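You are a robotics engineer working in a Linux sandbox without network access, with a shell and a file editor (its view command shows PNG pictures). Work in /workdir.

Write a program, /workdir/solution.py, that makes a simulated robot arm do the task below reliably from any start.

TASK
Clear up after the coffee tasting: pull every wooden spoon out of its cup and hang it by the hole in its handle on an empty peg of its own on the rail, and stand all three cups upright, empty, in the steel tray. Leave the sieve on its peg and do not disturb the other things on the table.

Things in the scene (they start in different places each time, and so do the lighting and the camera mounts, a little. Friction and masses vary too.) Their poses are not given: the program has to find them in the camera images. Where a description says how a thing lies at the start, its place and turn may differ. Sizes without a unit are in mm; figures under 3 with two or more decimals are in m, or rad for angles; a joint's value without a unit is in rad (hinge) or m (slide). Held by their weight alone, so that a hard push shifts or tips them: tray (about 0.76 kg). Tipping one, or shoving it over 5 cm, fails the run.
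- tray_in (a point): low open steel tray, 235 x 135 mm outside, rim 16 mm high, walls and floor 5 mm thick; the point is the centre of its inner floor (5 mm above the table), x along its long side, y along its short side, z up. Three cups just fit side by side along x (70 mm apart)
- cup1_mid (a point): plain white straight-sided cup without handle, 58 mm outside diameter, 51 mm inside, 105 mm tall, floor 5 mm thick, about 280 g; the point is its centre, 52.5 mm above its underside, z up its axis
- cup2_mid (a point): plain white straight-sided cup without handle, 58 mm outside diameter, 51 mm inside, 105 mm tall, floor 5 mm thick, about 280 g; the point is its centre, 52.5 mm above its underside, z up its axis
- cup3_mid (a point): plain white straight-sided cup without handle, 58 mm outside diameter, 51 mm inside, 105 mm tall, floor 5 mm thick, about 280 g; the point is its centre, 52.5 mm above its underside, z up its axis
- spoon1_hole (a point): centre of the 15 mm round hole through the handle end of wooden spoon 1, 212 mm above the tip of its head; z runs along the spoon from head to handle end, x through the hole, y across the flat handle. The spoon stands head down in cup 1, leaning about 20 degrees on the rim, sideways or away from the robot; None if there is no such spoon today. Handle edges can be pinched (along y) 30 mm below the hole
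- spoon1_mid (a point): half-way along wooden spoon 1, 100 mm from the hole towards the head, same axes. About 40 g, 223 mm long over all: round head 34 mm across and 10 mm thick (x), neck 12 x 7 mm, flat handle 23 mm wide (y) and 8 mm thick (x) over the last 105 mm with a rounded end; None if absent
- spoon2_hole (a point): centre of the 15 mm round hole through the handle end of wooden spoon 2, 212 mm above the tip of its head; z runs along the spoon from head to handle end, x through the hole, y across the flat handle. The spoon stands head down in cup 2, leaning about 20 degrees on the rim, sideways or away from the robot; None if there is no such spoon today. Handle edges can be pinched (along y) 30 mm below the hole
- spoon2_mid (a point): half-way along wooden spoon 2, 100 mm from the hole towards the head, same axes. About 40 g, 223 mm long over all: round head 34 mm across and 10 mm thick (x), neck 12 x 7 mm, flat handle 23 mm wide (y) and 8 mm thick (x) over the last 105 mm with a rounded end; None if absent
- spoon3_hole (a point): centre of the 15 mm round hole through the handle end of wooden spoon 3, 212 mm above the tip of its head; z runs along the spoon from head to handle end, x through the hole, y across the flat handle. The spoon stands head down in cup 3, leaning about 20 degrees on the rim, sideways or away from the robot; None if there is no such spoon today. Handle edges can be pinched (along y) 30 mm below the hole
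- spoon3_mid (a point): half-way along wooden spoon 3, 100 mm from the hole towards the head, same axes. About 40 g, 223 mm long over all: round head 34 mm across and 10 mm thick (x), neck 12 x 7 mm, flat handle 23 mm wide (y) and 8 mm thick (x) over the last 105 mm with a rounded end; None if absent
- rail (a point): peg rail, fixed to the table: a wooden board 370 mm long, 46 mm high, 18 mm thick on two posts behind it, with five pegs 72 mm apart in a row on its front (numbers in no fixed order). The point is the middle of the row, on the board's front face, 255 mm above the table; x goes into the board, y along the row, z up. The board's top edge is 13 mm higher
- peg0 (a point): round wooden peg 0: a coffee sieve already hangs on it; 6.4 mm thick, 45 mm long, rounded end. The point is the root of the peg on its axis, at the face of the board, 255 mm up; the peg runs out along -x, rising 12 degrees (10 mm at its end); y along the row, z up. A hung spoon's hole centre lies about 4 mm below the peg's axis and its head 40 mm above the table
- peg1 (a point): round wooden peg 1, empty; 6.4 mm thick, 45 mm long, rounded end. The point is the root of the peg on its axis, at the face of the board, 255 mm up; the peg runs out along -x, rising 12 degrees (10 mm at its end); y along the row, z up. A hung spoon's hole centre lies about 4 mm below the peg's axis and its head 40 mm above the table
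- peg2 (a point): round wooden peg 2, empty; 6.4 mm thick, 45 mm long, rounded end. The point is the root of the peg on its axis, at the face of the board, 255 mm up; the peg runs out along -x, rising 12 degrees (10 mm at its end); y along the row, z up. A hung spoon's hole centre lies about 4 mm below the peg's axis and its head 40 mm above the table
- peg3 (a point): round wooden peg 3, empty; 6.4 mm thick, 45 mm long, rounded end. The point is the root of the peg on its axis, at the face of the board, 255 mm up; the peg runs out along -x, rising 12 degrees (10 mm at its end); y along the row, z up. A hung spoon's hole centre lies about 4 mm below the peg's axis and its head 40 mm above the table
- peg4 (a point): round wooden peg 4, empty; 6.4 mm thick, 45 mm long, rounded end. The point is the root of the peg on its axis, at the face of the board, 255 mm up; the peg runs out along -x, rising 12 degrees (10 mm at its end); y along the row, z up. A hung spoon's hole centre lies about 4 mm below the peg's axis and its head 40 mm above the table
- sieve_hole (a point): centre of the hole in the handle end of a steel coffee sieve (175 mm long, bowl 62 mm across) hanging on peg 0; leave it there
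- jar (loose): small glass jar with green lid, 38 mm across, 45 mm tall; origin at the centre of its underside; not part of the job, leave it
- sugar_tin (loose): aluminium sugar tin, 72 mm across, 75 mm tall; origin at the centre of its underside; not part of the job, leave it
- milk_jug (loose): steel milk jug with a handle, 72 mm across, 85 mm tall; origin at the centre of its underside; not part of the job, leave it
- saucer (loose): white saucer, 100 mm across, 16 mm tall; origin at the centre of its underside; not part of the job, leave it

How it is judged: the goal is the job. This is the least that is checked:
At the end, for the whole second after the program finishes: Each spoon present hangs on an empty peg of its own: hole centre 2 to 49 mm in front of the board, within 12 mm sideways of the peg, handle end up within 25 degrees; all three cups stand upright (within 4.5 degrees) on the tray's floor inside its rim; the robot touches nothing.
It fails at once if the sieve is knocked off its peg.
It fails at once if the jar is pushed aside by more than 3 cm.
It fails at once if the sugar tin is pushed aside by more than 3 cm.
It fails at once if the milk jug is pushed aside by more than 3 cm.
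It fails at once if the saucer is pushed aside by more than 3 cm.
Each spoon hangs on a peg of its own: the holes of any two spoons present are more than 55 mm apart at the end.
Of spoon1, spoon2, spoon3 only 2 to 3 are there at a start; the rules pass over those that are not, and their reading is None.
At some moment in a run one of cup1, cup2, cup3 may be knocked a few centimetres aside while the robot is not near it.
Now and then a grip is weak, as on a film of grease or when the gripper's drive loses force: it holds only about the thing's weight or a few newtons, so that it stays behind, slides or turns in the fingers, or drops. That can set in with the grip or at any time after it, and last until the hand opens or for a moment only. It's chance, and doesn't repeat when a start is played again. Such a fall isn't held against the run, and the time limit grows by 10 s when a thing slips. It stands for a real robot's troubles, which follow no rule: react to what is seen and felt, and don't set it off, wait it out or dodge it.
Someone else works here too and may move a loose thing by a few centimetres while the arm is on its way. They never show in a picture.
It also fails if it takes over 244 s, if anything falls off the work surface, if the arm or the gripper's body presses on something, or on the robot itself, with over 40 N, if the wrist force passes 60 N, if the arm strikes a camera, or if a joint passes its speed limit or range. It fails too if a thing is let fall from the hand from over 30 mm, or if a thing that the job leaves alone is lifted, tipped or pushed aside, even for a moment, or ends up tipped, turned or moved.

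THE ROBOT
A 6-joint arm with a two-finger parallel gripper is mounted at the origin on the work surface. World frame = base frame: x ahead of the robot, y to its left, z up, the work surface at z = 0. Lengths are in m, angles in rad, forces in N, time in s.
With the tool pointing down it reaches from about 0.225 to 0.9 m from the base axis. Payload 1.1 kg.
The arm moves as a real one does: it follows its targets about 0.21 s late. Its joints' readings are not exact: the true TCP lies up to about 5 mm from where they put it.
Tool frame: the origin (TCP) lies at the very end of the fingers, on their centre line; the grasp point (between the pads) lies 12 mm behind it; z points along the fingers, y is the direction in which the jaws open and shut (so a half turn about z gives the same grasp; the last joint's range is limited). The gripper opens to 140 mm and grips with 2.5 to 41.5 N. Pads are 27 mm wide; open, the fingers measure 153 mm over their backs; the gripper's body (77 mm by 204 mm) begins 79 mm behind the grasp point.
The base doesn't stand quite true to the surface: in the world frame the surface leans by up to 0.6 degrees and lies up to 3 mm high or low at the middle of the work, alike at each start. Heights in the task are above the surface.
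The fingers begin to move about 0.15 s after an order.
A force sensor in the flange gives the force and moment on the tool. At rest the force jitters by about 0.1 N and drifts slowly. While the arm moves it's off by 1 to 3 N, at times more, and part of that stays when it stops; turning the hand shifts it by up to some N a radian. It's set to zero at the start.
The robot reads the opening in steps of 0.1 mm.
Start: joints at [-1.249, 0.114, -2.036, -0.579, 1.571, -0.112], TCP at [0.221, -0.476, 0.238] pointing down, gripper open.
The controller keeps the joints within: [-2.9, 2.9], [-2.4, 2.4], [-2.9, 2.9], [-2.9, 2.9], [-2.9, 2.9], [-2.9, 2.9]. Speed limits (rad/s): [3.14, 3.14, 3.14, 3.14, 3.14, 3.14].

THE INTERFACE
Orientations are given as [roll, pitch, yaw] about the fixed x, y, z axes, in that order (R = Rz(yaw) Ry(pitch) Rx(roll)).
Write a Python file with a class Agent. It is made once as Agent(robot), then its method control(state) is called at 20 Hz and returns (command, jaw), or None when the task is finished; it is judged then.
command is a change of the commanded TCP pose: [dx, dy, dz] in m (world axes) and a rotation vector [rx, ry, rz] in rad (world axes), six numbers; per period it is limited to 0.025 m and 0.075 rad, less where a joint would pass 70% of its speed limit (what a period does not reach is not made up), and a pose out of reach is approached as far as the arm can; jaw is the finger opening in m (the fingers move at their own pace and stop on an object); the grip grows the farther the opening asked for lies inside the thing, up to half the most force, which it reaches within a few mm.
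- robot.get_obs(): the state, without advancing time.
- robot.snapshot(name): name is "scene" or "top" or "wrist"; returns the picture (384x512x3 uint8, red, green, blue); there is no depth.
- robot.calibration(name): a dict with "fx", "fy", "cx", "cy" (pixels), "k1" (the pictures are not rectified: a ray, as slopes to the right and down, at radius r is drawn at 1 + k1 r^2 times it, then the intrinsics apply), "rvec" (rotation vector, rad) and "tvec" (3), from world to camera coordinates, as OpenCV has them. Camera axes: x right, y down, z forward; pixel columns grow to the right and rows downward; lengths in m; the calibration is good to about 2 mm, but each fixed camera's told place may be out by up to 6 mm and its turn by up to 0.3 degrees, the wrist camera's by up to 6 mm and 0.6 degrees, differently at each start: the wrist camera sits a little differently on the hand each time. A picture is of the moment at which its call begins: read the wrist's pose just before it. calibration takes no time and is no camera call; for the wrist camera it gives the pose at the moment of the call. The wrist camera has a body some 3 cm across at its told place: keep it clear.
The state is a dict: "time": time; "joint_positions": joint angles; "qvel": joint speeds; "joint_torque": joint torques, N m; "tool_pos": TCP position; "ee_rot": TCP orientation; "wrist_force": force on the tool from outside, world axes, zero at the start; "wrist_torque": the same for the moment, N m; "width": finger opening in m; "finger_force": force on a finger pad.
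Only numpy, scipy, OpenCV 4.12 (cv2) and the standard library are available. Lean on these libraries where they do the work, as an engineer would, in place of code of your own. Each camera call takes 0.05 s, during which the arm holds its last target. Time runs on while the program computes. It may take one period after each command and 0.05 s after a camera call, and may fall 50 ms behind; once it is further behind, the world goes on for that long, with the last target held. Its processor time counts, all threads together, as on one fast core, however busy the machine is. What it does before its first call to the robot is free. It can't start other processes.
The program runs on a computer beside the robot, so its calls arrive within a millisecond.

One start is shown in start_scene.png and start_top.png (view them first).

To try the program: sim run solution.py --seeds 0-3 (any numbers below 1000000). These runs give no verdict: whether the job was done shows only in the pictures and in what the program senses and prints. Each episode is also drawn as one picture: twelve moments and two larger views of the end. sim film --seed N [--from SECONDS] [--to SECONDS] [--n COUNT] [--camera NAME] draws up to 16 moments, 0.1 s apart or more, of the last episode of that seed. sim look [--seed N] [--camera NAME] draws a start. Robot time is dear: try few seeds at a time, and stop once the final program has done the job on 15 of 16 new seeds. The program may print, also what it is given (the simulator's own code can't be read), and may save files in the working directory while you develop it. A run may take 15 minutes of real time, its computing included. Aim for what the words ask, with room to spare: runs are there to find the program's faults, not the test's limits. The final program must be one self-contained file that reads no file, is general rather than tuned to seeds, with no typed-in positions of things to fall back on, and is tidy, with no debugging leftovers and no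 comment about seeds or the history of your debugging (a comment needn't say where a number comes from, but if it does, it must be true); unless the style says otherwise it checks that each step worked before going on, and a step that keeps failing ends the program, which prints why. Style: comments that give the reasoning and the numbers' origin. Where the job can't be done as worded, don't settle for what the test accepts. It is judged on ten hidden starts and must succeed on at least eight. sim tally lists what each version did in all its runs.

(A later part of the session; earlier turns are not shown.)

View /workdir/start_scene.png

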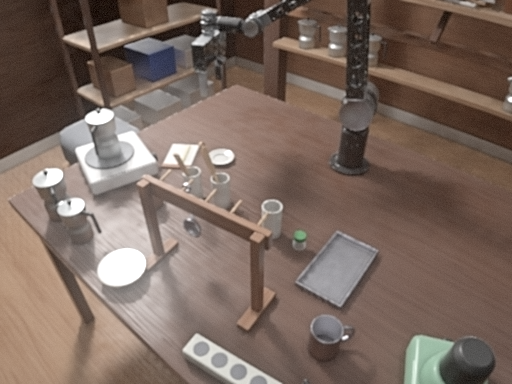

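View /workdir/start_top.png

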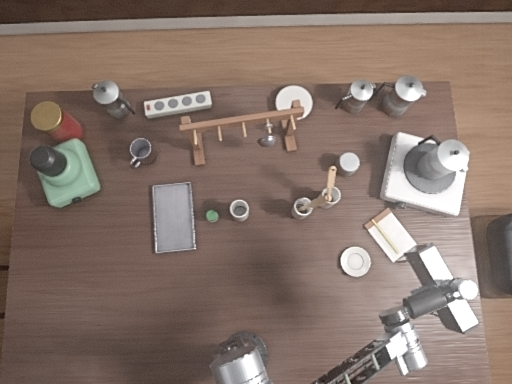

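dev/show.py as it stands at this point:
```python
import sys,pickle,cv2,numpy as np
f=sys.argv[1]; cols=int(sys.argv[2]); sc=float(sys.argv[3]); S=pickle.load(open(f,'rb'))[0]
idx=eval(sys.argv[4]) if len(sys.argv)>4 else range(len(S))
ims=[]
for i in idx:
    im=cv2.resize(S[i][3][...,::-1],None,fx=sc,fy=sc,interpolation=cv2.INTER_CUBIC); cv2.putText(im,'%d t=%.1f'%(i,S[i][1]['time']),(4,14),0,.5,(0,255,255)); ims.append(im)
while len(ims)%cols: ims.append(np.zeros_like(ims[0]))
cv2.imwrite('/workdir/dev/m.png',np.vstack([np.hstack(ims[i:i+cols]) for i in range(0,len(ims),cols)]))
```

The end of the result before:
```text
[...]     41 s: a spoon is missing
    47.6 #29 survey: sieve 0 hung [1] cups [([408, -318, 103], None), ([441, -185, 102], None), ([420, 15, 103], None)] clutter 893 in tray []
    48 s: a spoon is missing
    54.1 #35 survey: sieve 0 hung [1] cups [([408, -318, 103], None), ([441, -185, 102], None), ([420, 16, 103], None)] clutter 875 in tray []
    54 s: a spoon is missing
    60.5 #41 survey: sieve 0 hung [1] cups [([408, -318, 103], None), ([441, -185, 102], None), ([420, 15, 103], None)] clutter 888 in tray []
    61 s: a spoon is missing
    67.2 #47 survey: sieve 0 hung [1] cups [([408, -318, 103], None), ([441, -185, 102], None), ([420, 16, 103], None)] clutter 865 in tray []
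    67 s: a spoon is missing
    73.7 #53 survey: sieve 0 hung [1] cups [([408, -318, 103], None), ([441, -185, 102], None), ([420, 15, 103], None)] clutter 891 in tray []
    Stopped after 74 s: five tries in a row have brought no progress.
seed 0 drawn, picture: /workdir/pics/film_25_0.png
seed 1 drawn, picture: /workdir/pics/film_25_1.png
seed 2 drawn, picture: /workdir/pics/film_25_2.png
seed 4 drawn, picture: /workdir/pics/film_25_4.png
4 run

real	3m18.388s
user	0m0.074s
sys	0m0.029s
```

```bash
cd /workdir; echo == 0; sed -n '/survey:/,$p' data/r0.txt | head -50; echo == 4; awk '$1>26 && $1<42' data/r4.txt | head -40; echo == 2; awk '$1>45' data/r2.txt | grep -v best_sp; echo == 1;  awk '$1>80 && $1<86' data/r1.txt; python3 dev/show.py data/r0.pkl 4 1 "range(6,14)"; mv dev/m.png dev/m2.png;  python3 dev/show.py data/r4.pkl 4 1 "range(16,24)"
```

View /workdir/dev/m2.png

View /workdir/dev/m.png

View /workdir/pics/film_25_2.png

```text
== 0
6.2 #5 survey: sieve 3 hung [] cups [([480, -127, 103], None), ([489, -322, 101], 69), ([524, 34, 103], 75)] clutter 839 in tray []
8.9 #5 move v 0.4 lim 25 maxF 7.9 stop None err [ 0.1 -0.1  0.9] ff 0.0 w 55.0
9.9 #6 move v 0.2 lim 25 maxF 2.1 stop None err [-0.8 -1.   1.6] ff 0.0 w 55.0
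9.9 #7 fit_rim [525.6  32.4 101.9] [-0. -0. -0.] q 0.85
9.9 #7 best_spoon [544.5  90.6 200.1] [-0. 22. 72.] q 11.46
9.9 #7 fit_standing_spoon [542.7  89.1 201.4] [ 1.6 20.9 77.7] q 0.98
9.9 #7 fit_rim [525.6  32.5 100.9] [-0. -0. -0.] q 0.89
9.9 #7 fit_standing_spoon [542.9  90.4 199.7] [ 1.5 21.6 77.6] q 0.88
11.4 #7 move v 0.1 lim 10 maxF 1.9 stop None err [ 0.4 -1.1  1.5] ff 0.0 w 55.0
13.7 #8 move v 0.1 lim 12 maxF 2.1 stop None err [ 0.2 -0.7 -0.4] ff 20.7 w 22.9
13.7 #9 best_spoon [546.2 100.5 318.8] [ 0.9 24.6 75.4] q 9.97
13.7 #9 held spoon [ 24.1   0.1 -28. ] [177.2 -55.1   3.6] -> [ 24.1   0.1 -28. ] [177.2 -55.1   3.6]
16.0 #9 move v 0.25 lim 25 maxF 11.3 stop None err [ 0.6 -0.7  2.6] ff 20.7 w 22.9
16.2 #10 best_spoon [618.   73.5 288.7] [-0.4 -6.2 -8.4] q 4.60
16.2 #10 held spoon [ 24.1   0.1 -28. ] [177.2 -55.1   3.6] -> [ 24.1   0.1 -28. ] [177.2 -55.1   3.6]
16.2 #10 fit_rail [683.3 -83.5 250.6] [-0.3  0.  -8.1] q 0.96
17.0 #10 move v 0.05 lim 10 maxF 1.0 stop None err [-0.4 -0.6  0.8] ff 20.7 w 22.9
17.1 #11 best_spoon [649.5  66.2 282.9] [-0.3 11.9 -8.1] q 4.30
17.1 #11 held spoon [ 24.1   0.1 -28. ] [177.2 -55.1   3.6] -> [ 24.1   0.1 -28. ] [177.2 -55.1   3.6]
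17.1 #11 fit_rail [682.6 -83.6 250.8] [-0.1  0.  -8.1] q 0.83
19.1 #11 move v 0.025 lim 6 maxF 1.7 stop None err [-0.1 -0.7  0.8] ff 20.7 w 22.9
19.1 #12 best_spoon [685.1  60.8 244.3] [-0.2 26.9 -8.2] q 2.85
19.1 #12 held spoon [ 24.1   0.1 -28. ] [177.2 -55.1   3.6] -> [ 17.3   1.  -11.5] [170.8 -74.4  11.6]
20.5 #12 move v 0.04 lim 25 maxF 1.5 stop None err [ 0.8 -0.8  0.7] ff 20.7 w 22.9
20.6 #13 best_spoon [649.5  66.  283.3] [-0.1 11.9 -8.2] q 4.25
20.6 #13 held spoon [ 24.1   0.1 -28. ] [177.2 -55.1   3.6] -> [ 24.1   0.1 -28. ] [177.2 -55.1   3.6]
20.6 #13 fit_rail [684.6 -83.7 250.4] [-0.1  0.  -7.9] q 0.85
21.1 #13 move v 0.05 lim 10 maxF 1.1 stop None err [-0.3  0.1  0.4] ff 20.7 w 22.9
21.3 #14 best_spoon [660.7  64.7 267.4] [-0.1 35.9 -7.9] q 4.41
21.3 #14 held spoon [ 24.1   0.1 -28. ] [177.2 -55.1   3.6] -> [ 24.1   0.1 -28. ] [177.2 -55.1   3.6]
21.3 #14 fit_rail [683.6 -83.4 250.7] [ 0.   0.  -7.5] q 0.85
21.8 #14 move v 0.05 lim 10 maxF 0.8 stop None err [ 0.7 -0.8  0.9] ff 20.7 w 22.9
21.9 #15 best_spoon [646.2  66.1 288.1] [ 0.   8.9 -7.5] q 4.53
21.9 #15 held spoon [ 24.1   0.1 -28. ] [177.2 -55.1   3.6] -> [ 24.1   0.1 -28. ] [177.2 -55.1   3.6]
21.9 #15 fit_rail [683.4 -83.4 250.6] [ 0.   0.  -7.5] q 0.84
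23.9 #15 move v 0.025 lim 6 maxF 6.0 stop None err [-0.4 -0.6  0.2] ff 20.7 w 22.9
23.9 #16 best_spoon [683.1  61.3 246.1] [-0.  27.  -7.5] q 2.89
23.9 #16 held spoon [ 24.1   0.1 -28. ] [177.2 -55.1   3.6] -> [ 17.2   1.1 -11.9] [169.9 -73.6  12.7]
25.3 #16 move v 0.04 lim 25 maxF 6.1 stop None err [ 1.1 -0.9  1.4] ff 20.7 w 22.9
25.5 #17 best_spoon [648.2  65.8 285.9] [ 0.  11.9 -7.5] q 4.39
25.5 #17 held spoon [ 24.1   0.1 -28. ] [177.2 -55.1   3.6] -> [ 24.1   0.1 -28. ] [177.2 -55.1   3.6]
25.5 #17 fit_rail [683.7 -83.4 250.6] [ 0.   0.  -7.4] q 0.85
26.1 #17 move v 0.05 lim 10 maxF 1.0 stop None err [ 0.2 -0.5  1.1] ff 20.7 w 22.9
26.2 #18 best_spoon [650.3  65.7 277.3] [ 0.  14.9 -7.4] q 4.45
26.2 #18 held spoon [ 24.1   0.1 -28. ] [177.2 -55.1   3.6] -> [ 24.1   0.1 -28. ] [177.2 -55.1   3.6]
26.2 #18 fit_rail [684.3 -83.6 250.4] [-0.   0.  -7.7] q 0.91
28.3 #18 move v 0.025 lim 6 maxF 1.6 stop None err [-0.1 -0.7  0.8] ff 20.7 w 22.9
28.3 #19 best_spoon [686.5  60.7 242.1] [-0.  26.9 -7.7] q 3.01
28.3 #19 held spoon [ 24.1   0.1 -28. ] [177.2 -55.1   3.6] -> [ 17.2   1.  -11.4] [173.6 -74.5   8.7]
29.7 #19 move v 0.04 lim 25 maxF 1.6 stop None err [ 0.8 -0.8  0.7] ff 20.7 w 22.9
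== 4
27.4 #13 move v 0.4 lim 25 maxF 4.7 stop None err [0.3 0.1 0.2] ff 0.0 w 55.0
28.5 #14 move v 0.2 lim 25 maxF 1.5 stop None err [ 0.9 -0.6  1.6] ff 0.0 w 55.0
28.5 #15 fit_rim [ 406.6 -317.   103.4] [ 0.  0. -0.] q 0.87
28.5 #15 best_spoon [ 431.5 -372.9  201.7] [ -0.  22. -66.] q 7.75
28.5 #15 fit_standing_spoon [ 430.6 -371.9  202.3] [  0.4  21.3 -66.1] q 0.79
28.5 #15 fit_rim [ 406.6 -317.1  103.9] [ 0.  0. -0.] q 0.89
28.5 #15 fit_standing_spoon [ 431.2 -371.6  203. ] [  0.7  21.4 -63.6] q 0.86
29.9 #15 move v 0.1 lim 10 maxF 1.7 stop None err [-0.1 -0.2  1.4] ff 0.0 w 55.0
30.5 #16 FORCE DROP 0.3 s after grip, z 167
32.2 #16 move v 0.1 lim 12 maxF 1.7 stop None err [ 0.1 -0.7 -0.2] ff 20.7 w 22.9
32.2 #17 best_spoon [ 432.7 -376.   342. ] [  0.6   3.5 -64.4] q 5.53
32.2 #17 held spoon [ 24.1   0.  -27.5] [179.4 -55.1   0.9] -> [ 22.5   0.6 -36.7] [-179.4  -37.9    0. ]
34.3 #17 move v 0.05 lim 5 maxF 10.9 stop [-0.1  0.2  8.9] err [-0.3  0.2 -2.2] ff 20.7 w 22.9
36.1 #17 move v 0.08 lim 25 maxF 1.1 stop None err [ 0.4 -1.  -0.1] ff 0.0 w 48.0
37.5 #17 move v 0.4 lim 25 maxF 4.6 stop None err [ 0.4 -0.4  0.4] ff 0.0 w 139.7
38.7 #18 move v 0.4 lim 25 maxF 3.0 stop None err [-0.6 -2.2  0.8] ff 0.0 w 139.7
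39.9 #19 move v 0.4 lim 25 maxF 2.6 stop None err [ 0.1 -2.2  0.8] ff 0.0 w 139.7
41.1 #20 move v 0.4 lim 25 maxF 2.2 stop None err [ 0.8 -2.1  0.9] ff 0.0 w 139.7
41.1 #23 fit_rim [ 407.7 -318.   102.8] [0. 0. 0.] q 0.94
41.1 #23 fit_rim [ 407.8 -318.   102.7] [3.2 4.5 0.1] q 0.99
41.1 #23 fit_rim [ 441.5 -185.2  102.1] [-0.  0.  0.] q 0.98
41.1 #23 fit_rim [ 441.5 -185.1  101.8] [-1.   0.3 -0. ] q 0.98
41.1 #23 fit_rim [419.8  15.5 102.9] [-0.  0. -0.] q 0.94
41.1 #23 fit_rim [419.9  15.5 103. ] [-0.3  0.7 -0. ] q 0.92
41.1 #23 fit_rim [801.1 268.1 103. ] [-0.  0. -0.] q 0.24
41.1 #23 fit_rim [799.  267.6 102.6] [-1.9  5.2 -0.1] q 0.28
41.1 #23 best_spoon [ 450.1 -348.8  204.2] [  0.  17. -36.] q 0.93
41.1 #23 best_spoon [ 416.6 -241.1  200.4] [   0.   22. -114.] q 0.97
41.1 #23 best_spoon [419.8 -37.  204.2] [ -0.  17. -90.] q 0.97
41.1 #23 fit_tray [440.6 306.5  -2.2] [-0.  -0.   1.7] q 1.00
41.1 #23 best_spoon [636.2 -89.8 252.5] [-0.2  0.  -7.4] q 6.28
41.1 #23 best_spoon [651.3 -19.1 251. ] [-0.2  0.  -7.4] q 2.15
41.1 #23 best_spoon [646.1  54.2 253.9] [-0.2  0.  -7.4] q 1.95
41.1 #23 best_spoon [670.  123.7 250.5] [-0.2  0.  -7.4] q 2.18
41.1 #23 survey: sieve 0 hung [1] cups [([408, -318, 103], None), ([441, -185, 102], None), ([420, 16, 103], None)] clutter 878 in tray []
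== 2
45.9 #21 move v 0.4 lim 25 maxF 2.9 stop None err [ 0.4 -1.9  1.7] ff 0.0 w 90.0
45.9 #22 fit_rim [495.5 -36.1 102.2] [-0. -0. -0.] q 0.94
47.3 #22 move v 0.08 lim 9 maxF 1.3 stop None err [ 0.  -0.7  1.4] ff 0.0 w 90.0
48.8 #22 move v 0.1 lim 25 maxF 5.6 stop None err [-0.2 -0.6 -0.3] ff 20.7 w 58.5
48.8 #23 fit_rim [495.1 -36.  155.9] [0.  0.1 0. ] q 0.39
48.8 #23 fit_rim [495.4 -37.3 154.9] [0.  0.1 0. ] q 0.77
48.8 #23 fit_rim [495.4 -37.3 154.6] [0.  0.1 0. ] q 0.74
51.1 #23 move v 0.18 lim 25 maxF 2.1 stop None err [-0.5 -2.4  0.9] ff 20.7 w 58.5
51.1 #24 fit_rim [519.4 138.9 158.2] [0.  0.  8.4] q 0.68
51.1 #24 fit_rim [519.3 138.7 158.7] [0.  0.  8.4] q 0.66
51.1 #24 fit_rim [519.8 138.6 156.1] [0.  0.  8.4] q 0.52
51.1 #24 fit_tray [542.7 237.6   1. ] [ 0.  -0.   8.4] q 0.94
53.3 #24 move v 0.12 lim 12 maxF 1.7 stop None err [-0.6 -1.6  0.6] ff 20.7 w 58.5
53.3 #25 fit_rim [613.3 246.5 158. ] [ 0.   0.1 15.1] q 0.63
53.3 #25 fit_rim [613.1 246.4 159. ] [ 0.   0.1 15.1] q 0.66
53.3 #25 fit_rim [613.1 246.4 158.8] [ 0.   0.1 15.1] q 0.66
53.3 #25 fit_tray [543.6 237.7   1. ] [-0.   0.   8.2] q 0.73
54.4 #25 move v 0.06 lim 9 maxF 1.5 stop None err [ 0.2 -0.7  1.4] ff 20.7 w 58.5
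56.2 #25 move v 0.012 lim 6 maxF 7.2 stop [-1.7  0.3  5.8] err [-0.3 -0.3 -1. ] ff 20.7 w 58.5
57.7 #25 move v 0.15 lim 25 maxF 1.8 stop None err [ 0.  -0.8 -0.5] ff 0.0 w 90.0
57.7 #26 fit_rim [614.8 247.1 107.6] [-0.   0.   8.2] q 0.88
59.9 #26 move v 0.4 lim 25 maxF 3.1 stop None err [ 0.8 -0.8  2.4] ff 0.0 w 90.0
59.9 #27 fit_rim [ 421.1 -145.9  103.3] [-0. -0. -0.] q 0.84
60.7 #27 move v 0.4 lim 25 maxF 1.7 stop None err [ 1.  -1.6  0.9] ff 0.0 w 90.0
60.7 #28 fit_rim [ 421.  -145.5  103. ] [-0. -0. -0.] q 0.96
62.1 #28 move v 0.08 lim 9 maxF 1.8 stop None err [ 0.3 -0.8  1.4] ff 0.0 w 90.0
63.7 #28 move v 0.1 lim 25 maxF 6.3 stop None err [-0.3 -0.4 -0.4] ff 20.7 w 57.9
63.7 #29 fit_rim [ 420.4 -145.2  156.7] [0.1 0.1 0. ] q 0.41
63.7 #29 fit_rim [ 419.8 -146.6  149.7] [0.1 0.1 0. ] q 0.50
63.7 #29 fit_rim [ 419.5 -146.7  147.4] [0.1 0.1 0. ] q 0.49
66.5 #29 move v 0.18 lim 25 maxF 2.2 stop None err [ 0.3 -2.   0.9] ff 20.7 w 57.9
66.5 #30 fit_rim [500.3  98.  158.3] [0.  0.  9.6] q 0.46
66.5 #30 fit_rim [500.2  98.2 159.4] [0.  0.  9.6] q 0.48
66.5 #30 fit_rim [500.6  98.1 163.8] [0.  0.  9.6] q 0.78
66.5 #30 fit_tray [540.5 237.1   1. ] [-0.   0.   8.1] q 0.98
68.9 #30 move v 0.12 lim 12 maxF 1.8 stop None err [-0.6 -1.5  0.6] ff 20.7 w 57.9
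68.9 #31 fit_rim [539.8 235.6 158. ] [ 0.   0.  15.2] q 0.80
68.9 #31 fit_rim [539.1 234.7 152.4] [ 0.   0.  15.2] q 0.39
68.9 #31 fit_rim [538.7 234.6 147.8] [ 0.   0.  15.2] q 0.41
68.9 #31 fit_tray [544.  238.3   1. ] [ 0.  -0.   8.1] q 0.91
70.2 #31 move v 0.06 lim 9 maxF 1.2 stop None err [ 0.3 -0.7  1.4] ff 20.7 w 57.9
71.9 #31 move v 0.012 lim 6 maxF 7.9 stop [-1.5 -0.5  6.7] err [-0.7 -0.2 -0.9] ff 20.7 w 57.9
73.5 #31 move v 0.15 lim 25 maxF 2.3 stop None err [ 0.1 -0.8 -0.4] ff 0.0 w 90.0
73.5 #32 fit_rim [544.1 237.7 108.3] [ 0.  -0.   8.1] q 0.92
76.3 #32 move v 0.4 lim 25 maxF 3.3 stop None err [ 0.8 -0.7  2.9] ff 0.0 w 90.0
76.3 #33 fit_rim [ 472.5 -388.3  102. ] [ 0. -0.  0.] q 0.90
77.6 #33 move v 0.08 lim 9 maxF 1.2 stop None err [ 0.3 -0.8  1.6] ff 0.0 w 90.0
79.1 #33 move v 0.1 lim 25 maxF 4.6 stop None err [ 0.  -0.6 -0.3] ff 20.7 w 58.5
79.1 #34 fit_rim [ 472.2 -388.2  155.6] [ 0.   0.1 -0. ] q 0.26
79.1 #34 fit_rim [ 473.6 -389.2  147.1] [ 0.   0.1 -0. ] q 0.49
79.1 #34 fit_rim [ 473.5 -388.9  147. ] [ 0.   0.1 -0. ] q 0.48
82.8 #34 move v 0.18 lim 25 maxF 2.1 stop None err [ 0.  -1.7  0.8] ff 20.7 w 58.5
82.8 #35 fit_rim [500.   93.3 158.2] [ 0.   0.1 -3.7] q 0.41
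82.8 #35 fit_rim [498.9  92.9 165.4] [ 0.   0.1 -3.7] q 0.71
82.8 #35 fit_rim [499.4  93.  162. ] [ 0.   0.1 -3.7] q 0.47
82.8 #35 fit_tray [542.2 238.3   1. ] [0. 0. 8.] q 0.71
85.3 #35 move v 0.12 lim 12 maxF 1.7 stop None err [-0.4 -1.6  0.7] ff 20.7 w 58.5
85.3 #36 fit_rim [470.4 226.6 158.1] [ 0.   0.1 -4.9] q 0.68
85.3 #36 fit_rim [470.3 226.5 158.1] [ 0.   0.1 -4.9] q 0.69
85.3 #36 fit_rim [470.8 226.1 153.7] [ 0.   0.1 -4.9] q 0.42
85.3 #36 fit_tray [592.  245.4   1. ] [0.  0.  8.1] q 0.63
87.4 #36 move v 0.06 lim 9 maxF 4.7 stop None err [ 0.6 -0.6  1.6] ff 20.7 w 58.5
88.7 #36 move v 0.012 lim 6 maxF 7.9 stop [-0.9 -1.1  5.9] err [ 0.4 -0.8 -0.2] ff 20.7 w 58.5
90.2 #36 move v 0.15 lim 25 maxF 2.3 stop None err [-0.  -1.  -0.6] ff 0.0 w 90.0
90.2 #37 fit_rim [515.1 233.8 108.2] [0.  0.  8.1] q 0.90
91.6 #37 move v 0.4 lim 25 maxF 2.3 stop None err [ 0.6 -1.  -0.7] ff 0.0 w 139.7
92.8 #38 move v 0.4 lim 25 maxF 2.4 stop None err [-0.5  0.9  0.7] ff 0.0 w 139.7
94.0 #39 move v 0.4 lim 25 maxF 2.8 stop None err [0.4 0.9 0.9] ff 0.0 w 139.7
95.2 #40 move v 0.4 lim 25 maxF 2.8 stop None err [1.  0.7 0.8] ff 0.0 w 139.7
95.2 #43 fit_rim [576.1 241.2 106.5] [-0. -0.  0.] q 0.85
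95.2 #43 fit_rim [576.1 241.1 106.8] [ 0.  -1.5 -0. ] q 0.85
95.2 #43 fit_rim [633.4 248.4 106.7] [-0. -0.  0.] q 0.91
95.2 #43 fit_rim [633.3 248.3 106.8] [-0.1 -0.4  0. ] q 0.91
95.2 #43 fit_rim [513.8 233.5 107. ] [-0. -0.  0.] q 0.87
95.2 #43 fit_rim [513.7 233.5 107.1] [-0.2 -1.1  0. ] q 0.87
95.2 #43 fit_rim [ 640.  -200.4  100.4] [ 0. -0. -0.] q 0.21
95.2 #43 fit_rim [ 641.3 -201.5   98.6] [ 4.6 -0.1 -0. ] q 0.25
95.2 #43 fit_rim [803.1 267.2 103.7] [-0. -0. -0.] q 0.22
95.2 #43 fit_rim [802.  267.5 103.1] [-2.5  5.7 -0.1] q 0.26
95.2 #43 fit_tray [549.7 239.4  -0.1] [-0.   0.   7.9] q 0.98
95.2 #43 survey: sieve 1 hung [0, 3] cups [([576, 241, 107], None), ([633, 248, 107], None), ([514, 234, 107], None)] clutter 881 in tray [[26.0, -2.0, 107.0], [84.0, -3.0, 107.0], [-36.0, -1.0, 107.0]]
== 1
82.6 #38 move v 0.12 lim 12 maxF 1.9 stop None err [-0.9 -0.7  0.6] ff 20.7 w 58.2
82.6 #39 fit_rim [511.5 285.2 158.5] [ -0.    0.  -41.2] q 0.48
82.6 #39 fit_rim [511.6 284.8 158.6] [ -0.    0.  -41.2] q 0.49
82.6 #39 fit_rim [512.1 285.2 154.5] [ -0.    0.  -41.2] q 0.40
82.6 #39 fit_tray [456.4 279.1   0.5] [-0.  -0.   6.8] q 0.36
84.0 #39 move v 0.06 lim 9 maxF 1.3 stop None err [ 0.2 -0.7  1.3] ff 20.7 w 58.2
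85.3 #39 move v 0.012 lim 6 maxF 9.9 stop [-1.7 -0.2  7.3] err [-0.1 -0.7 -0.7] ff 20.7 w 58.2
```

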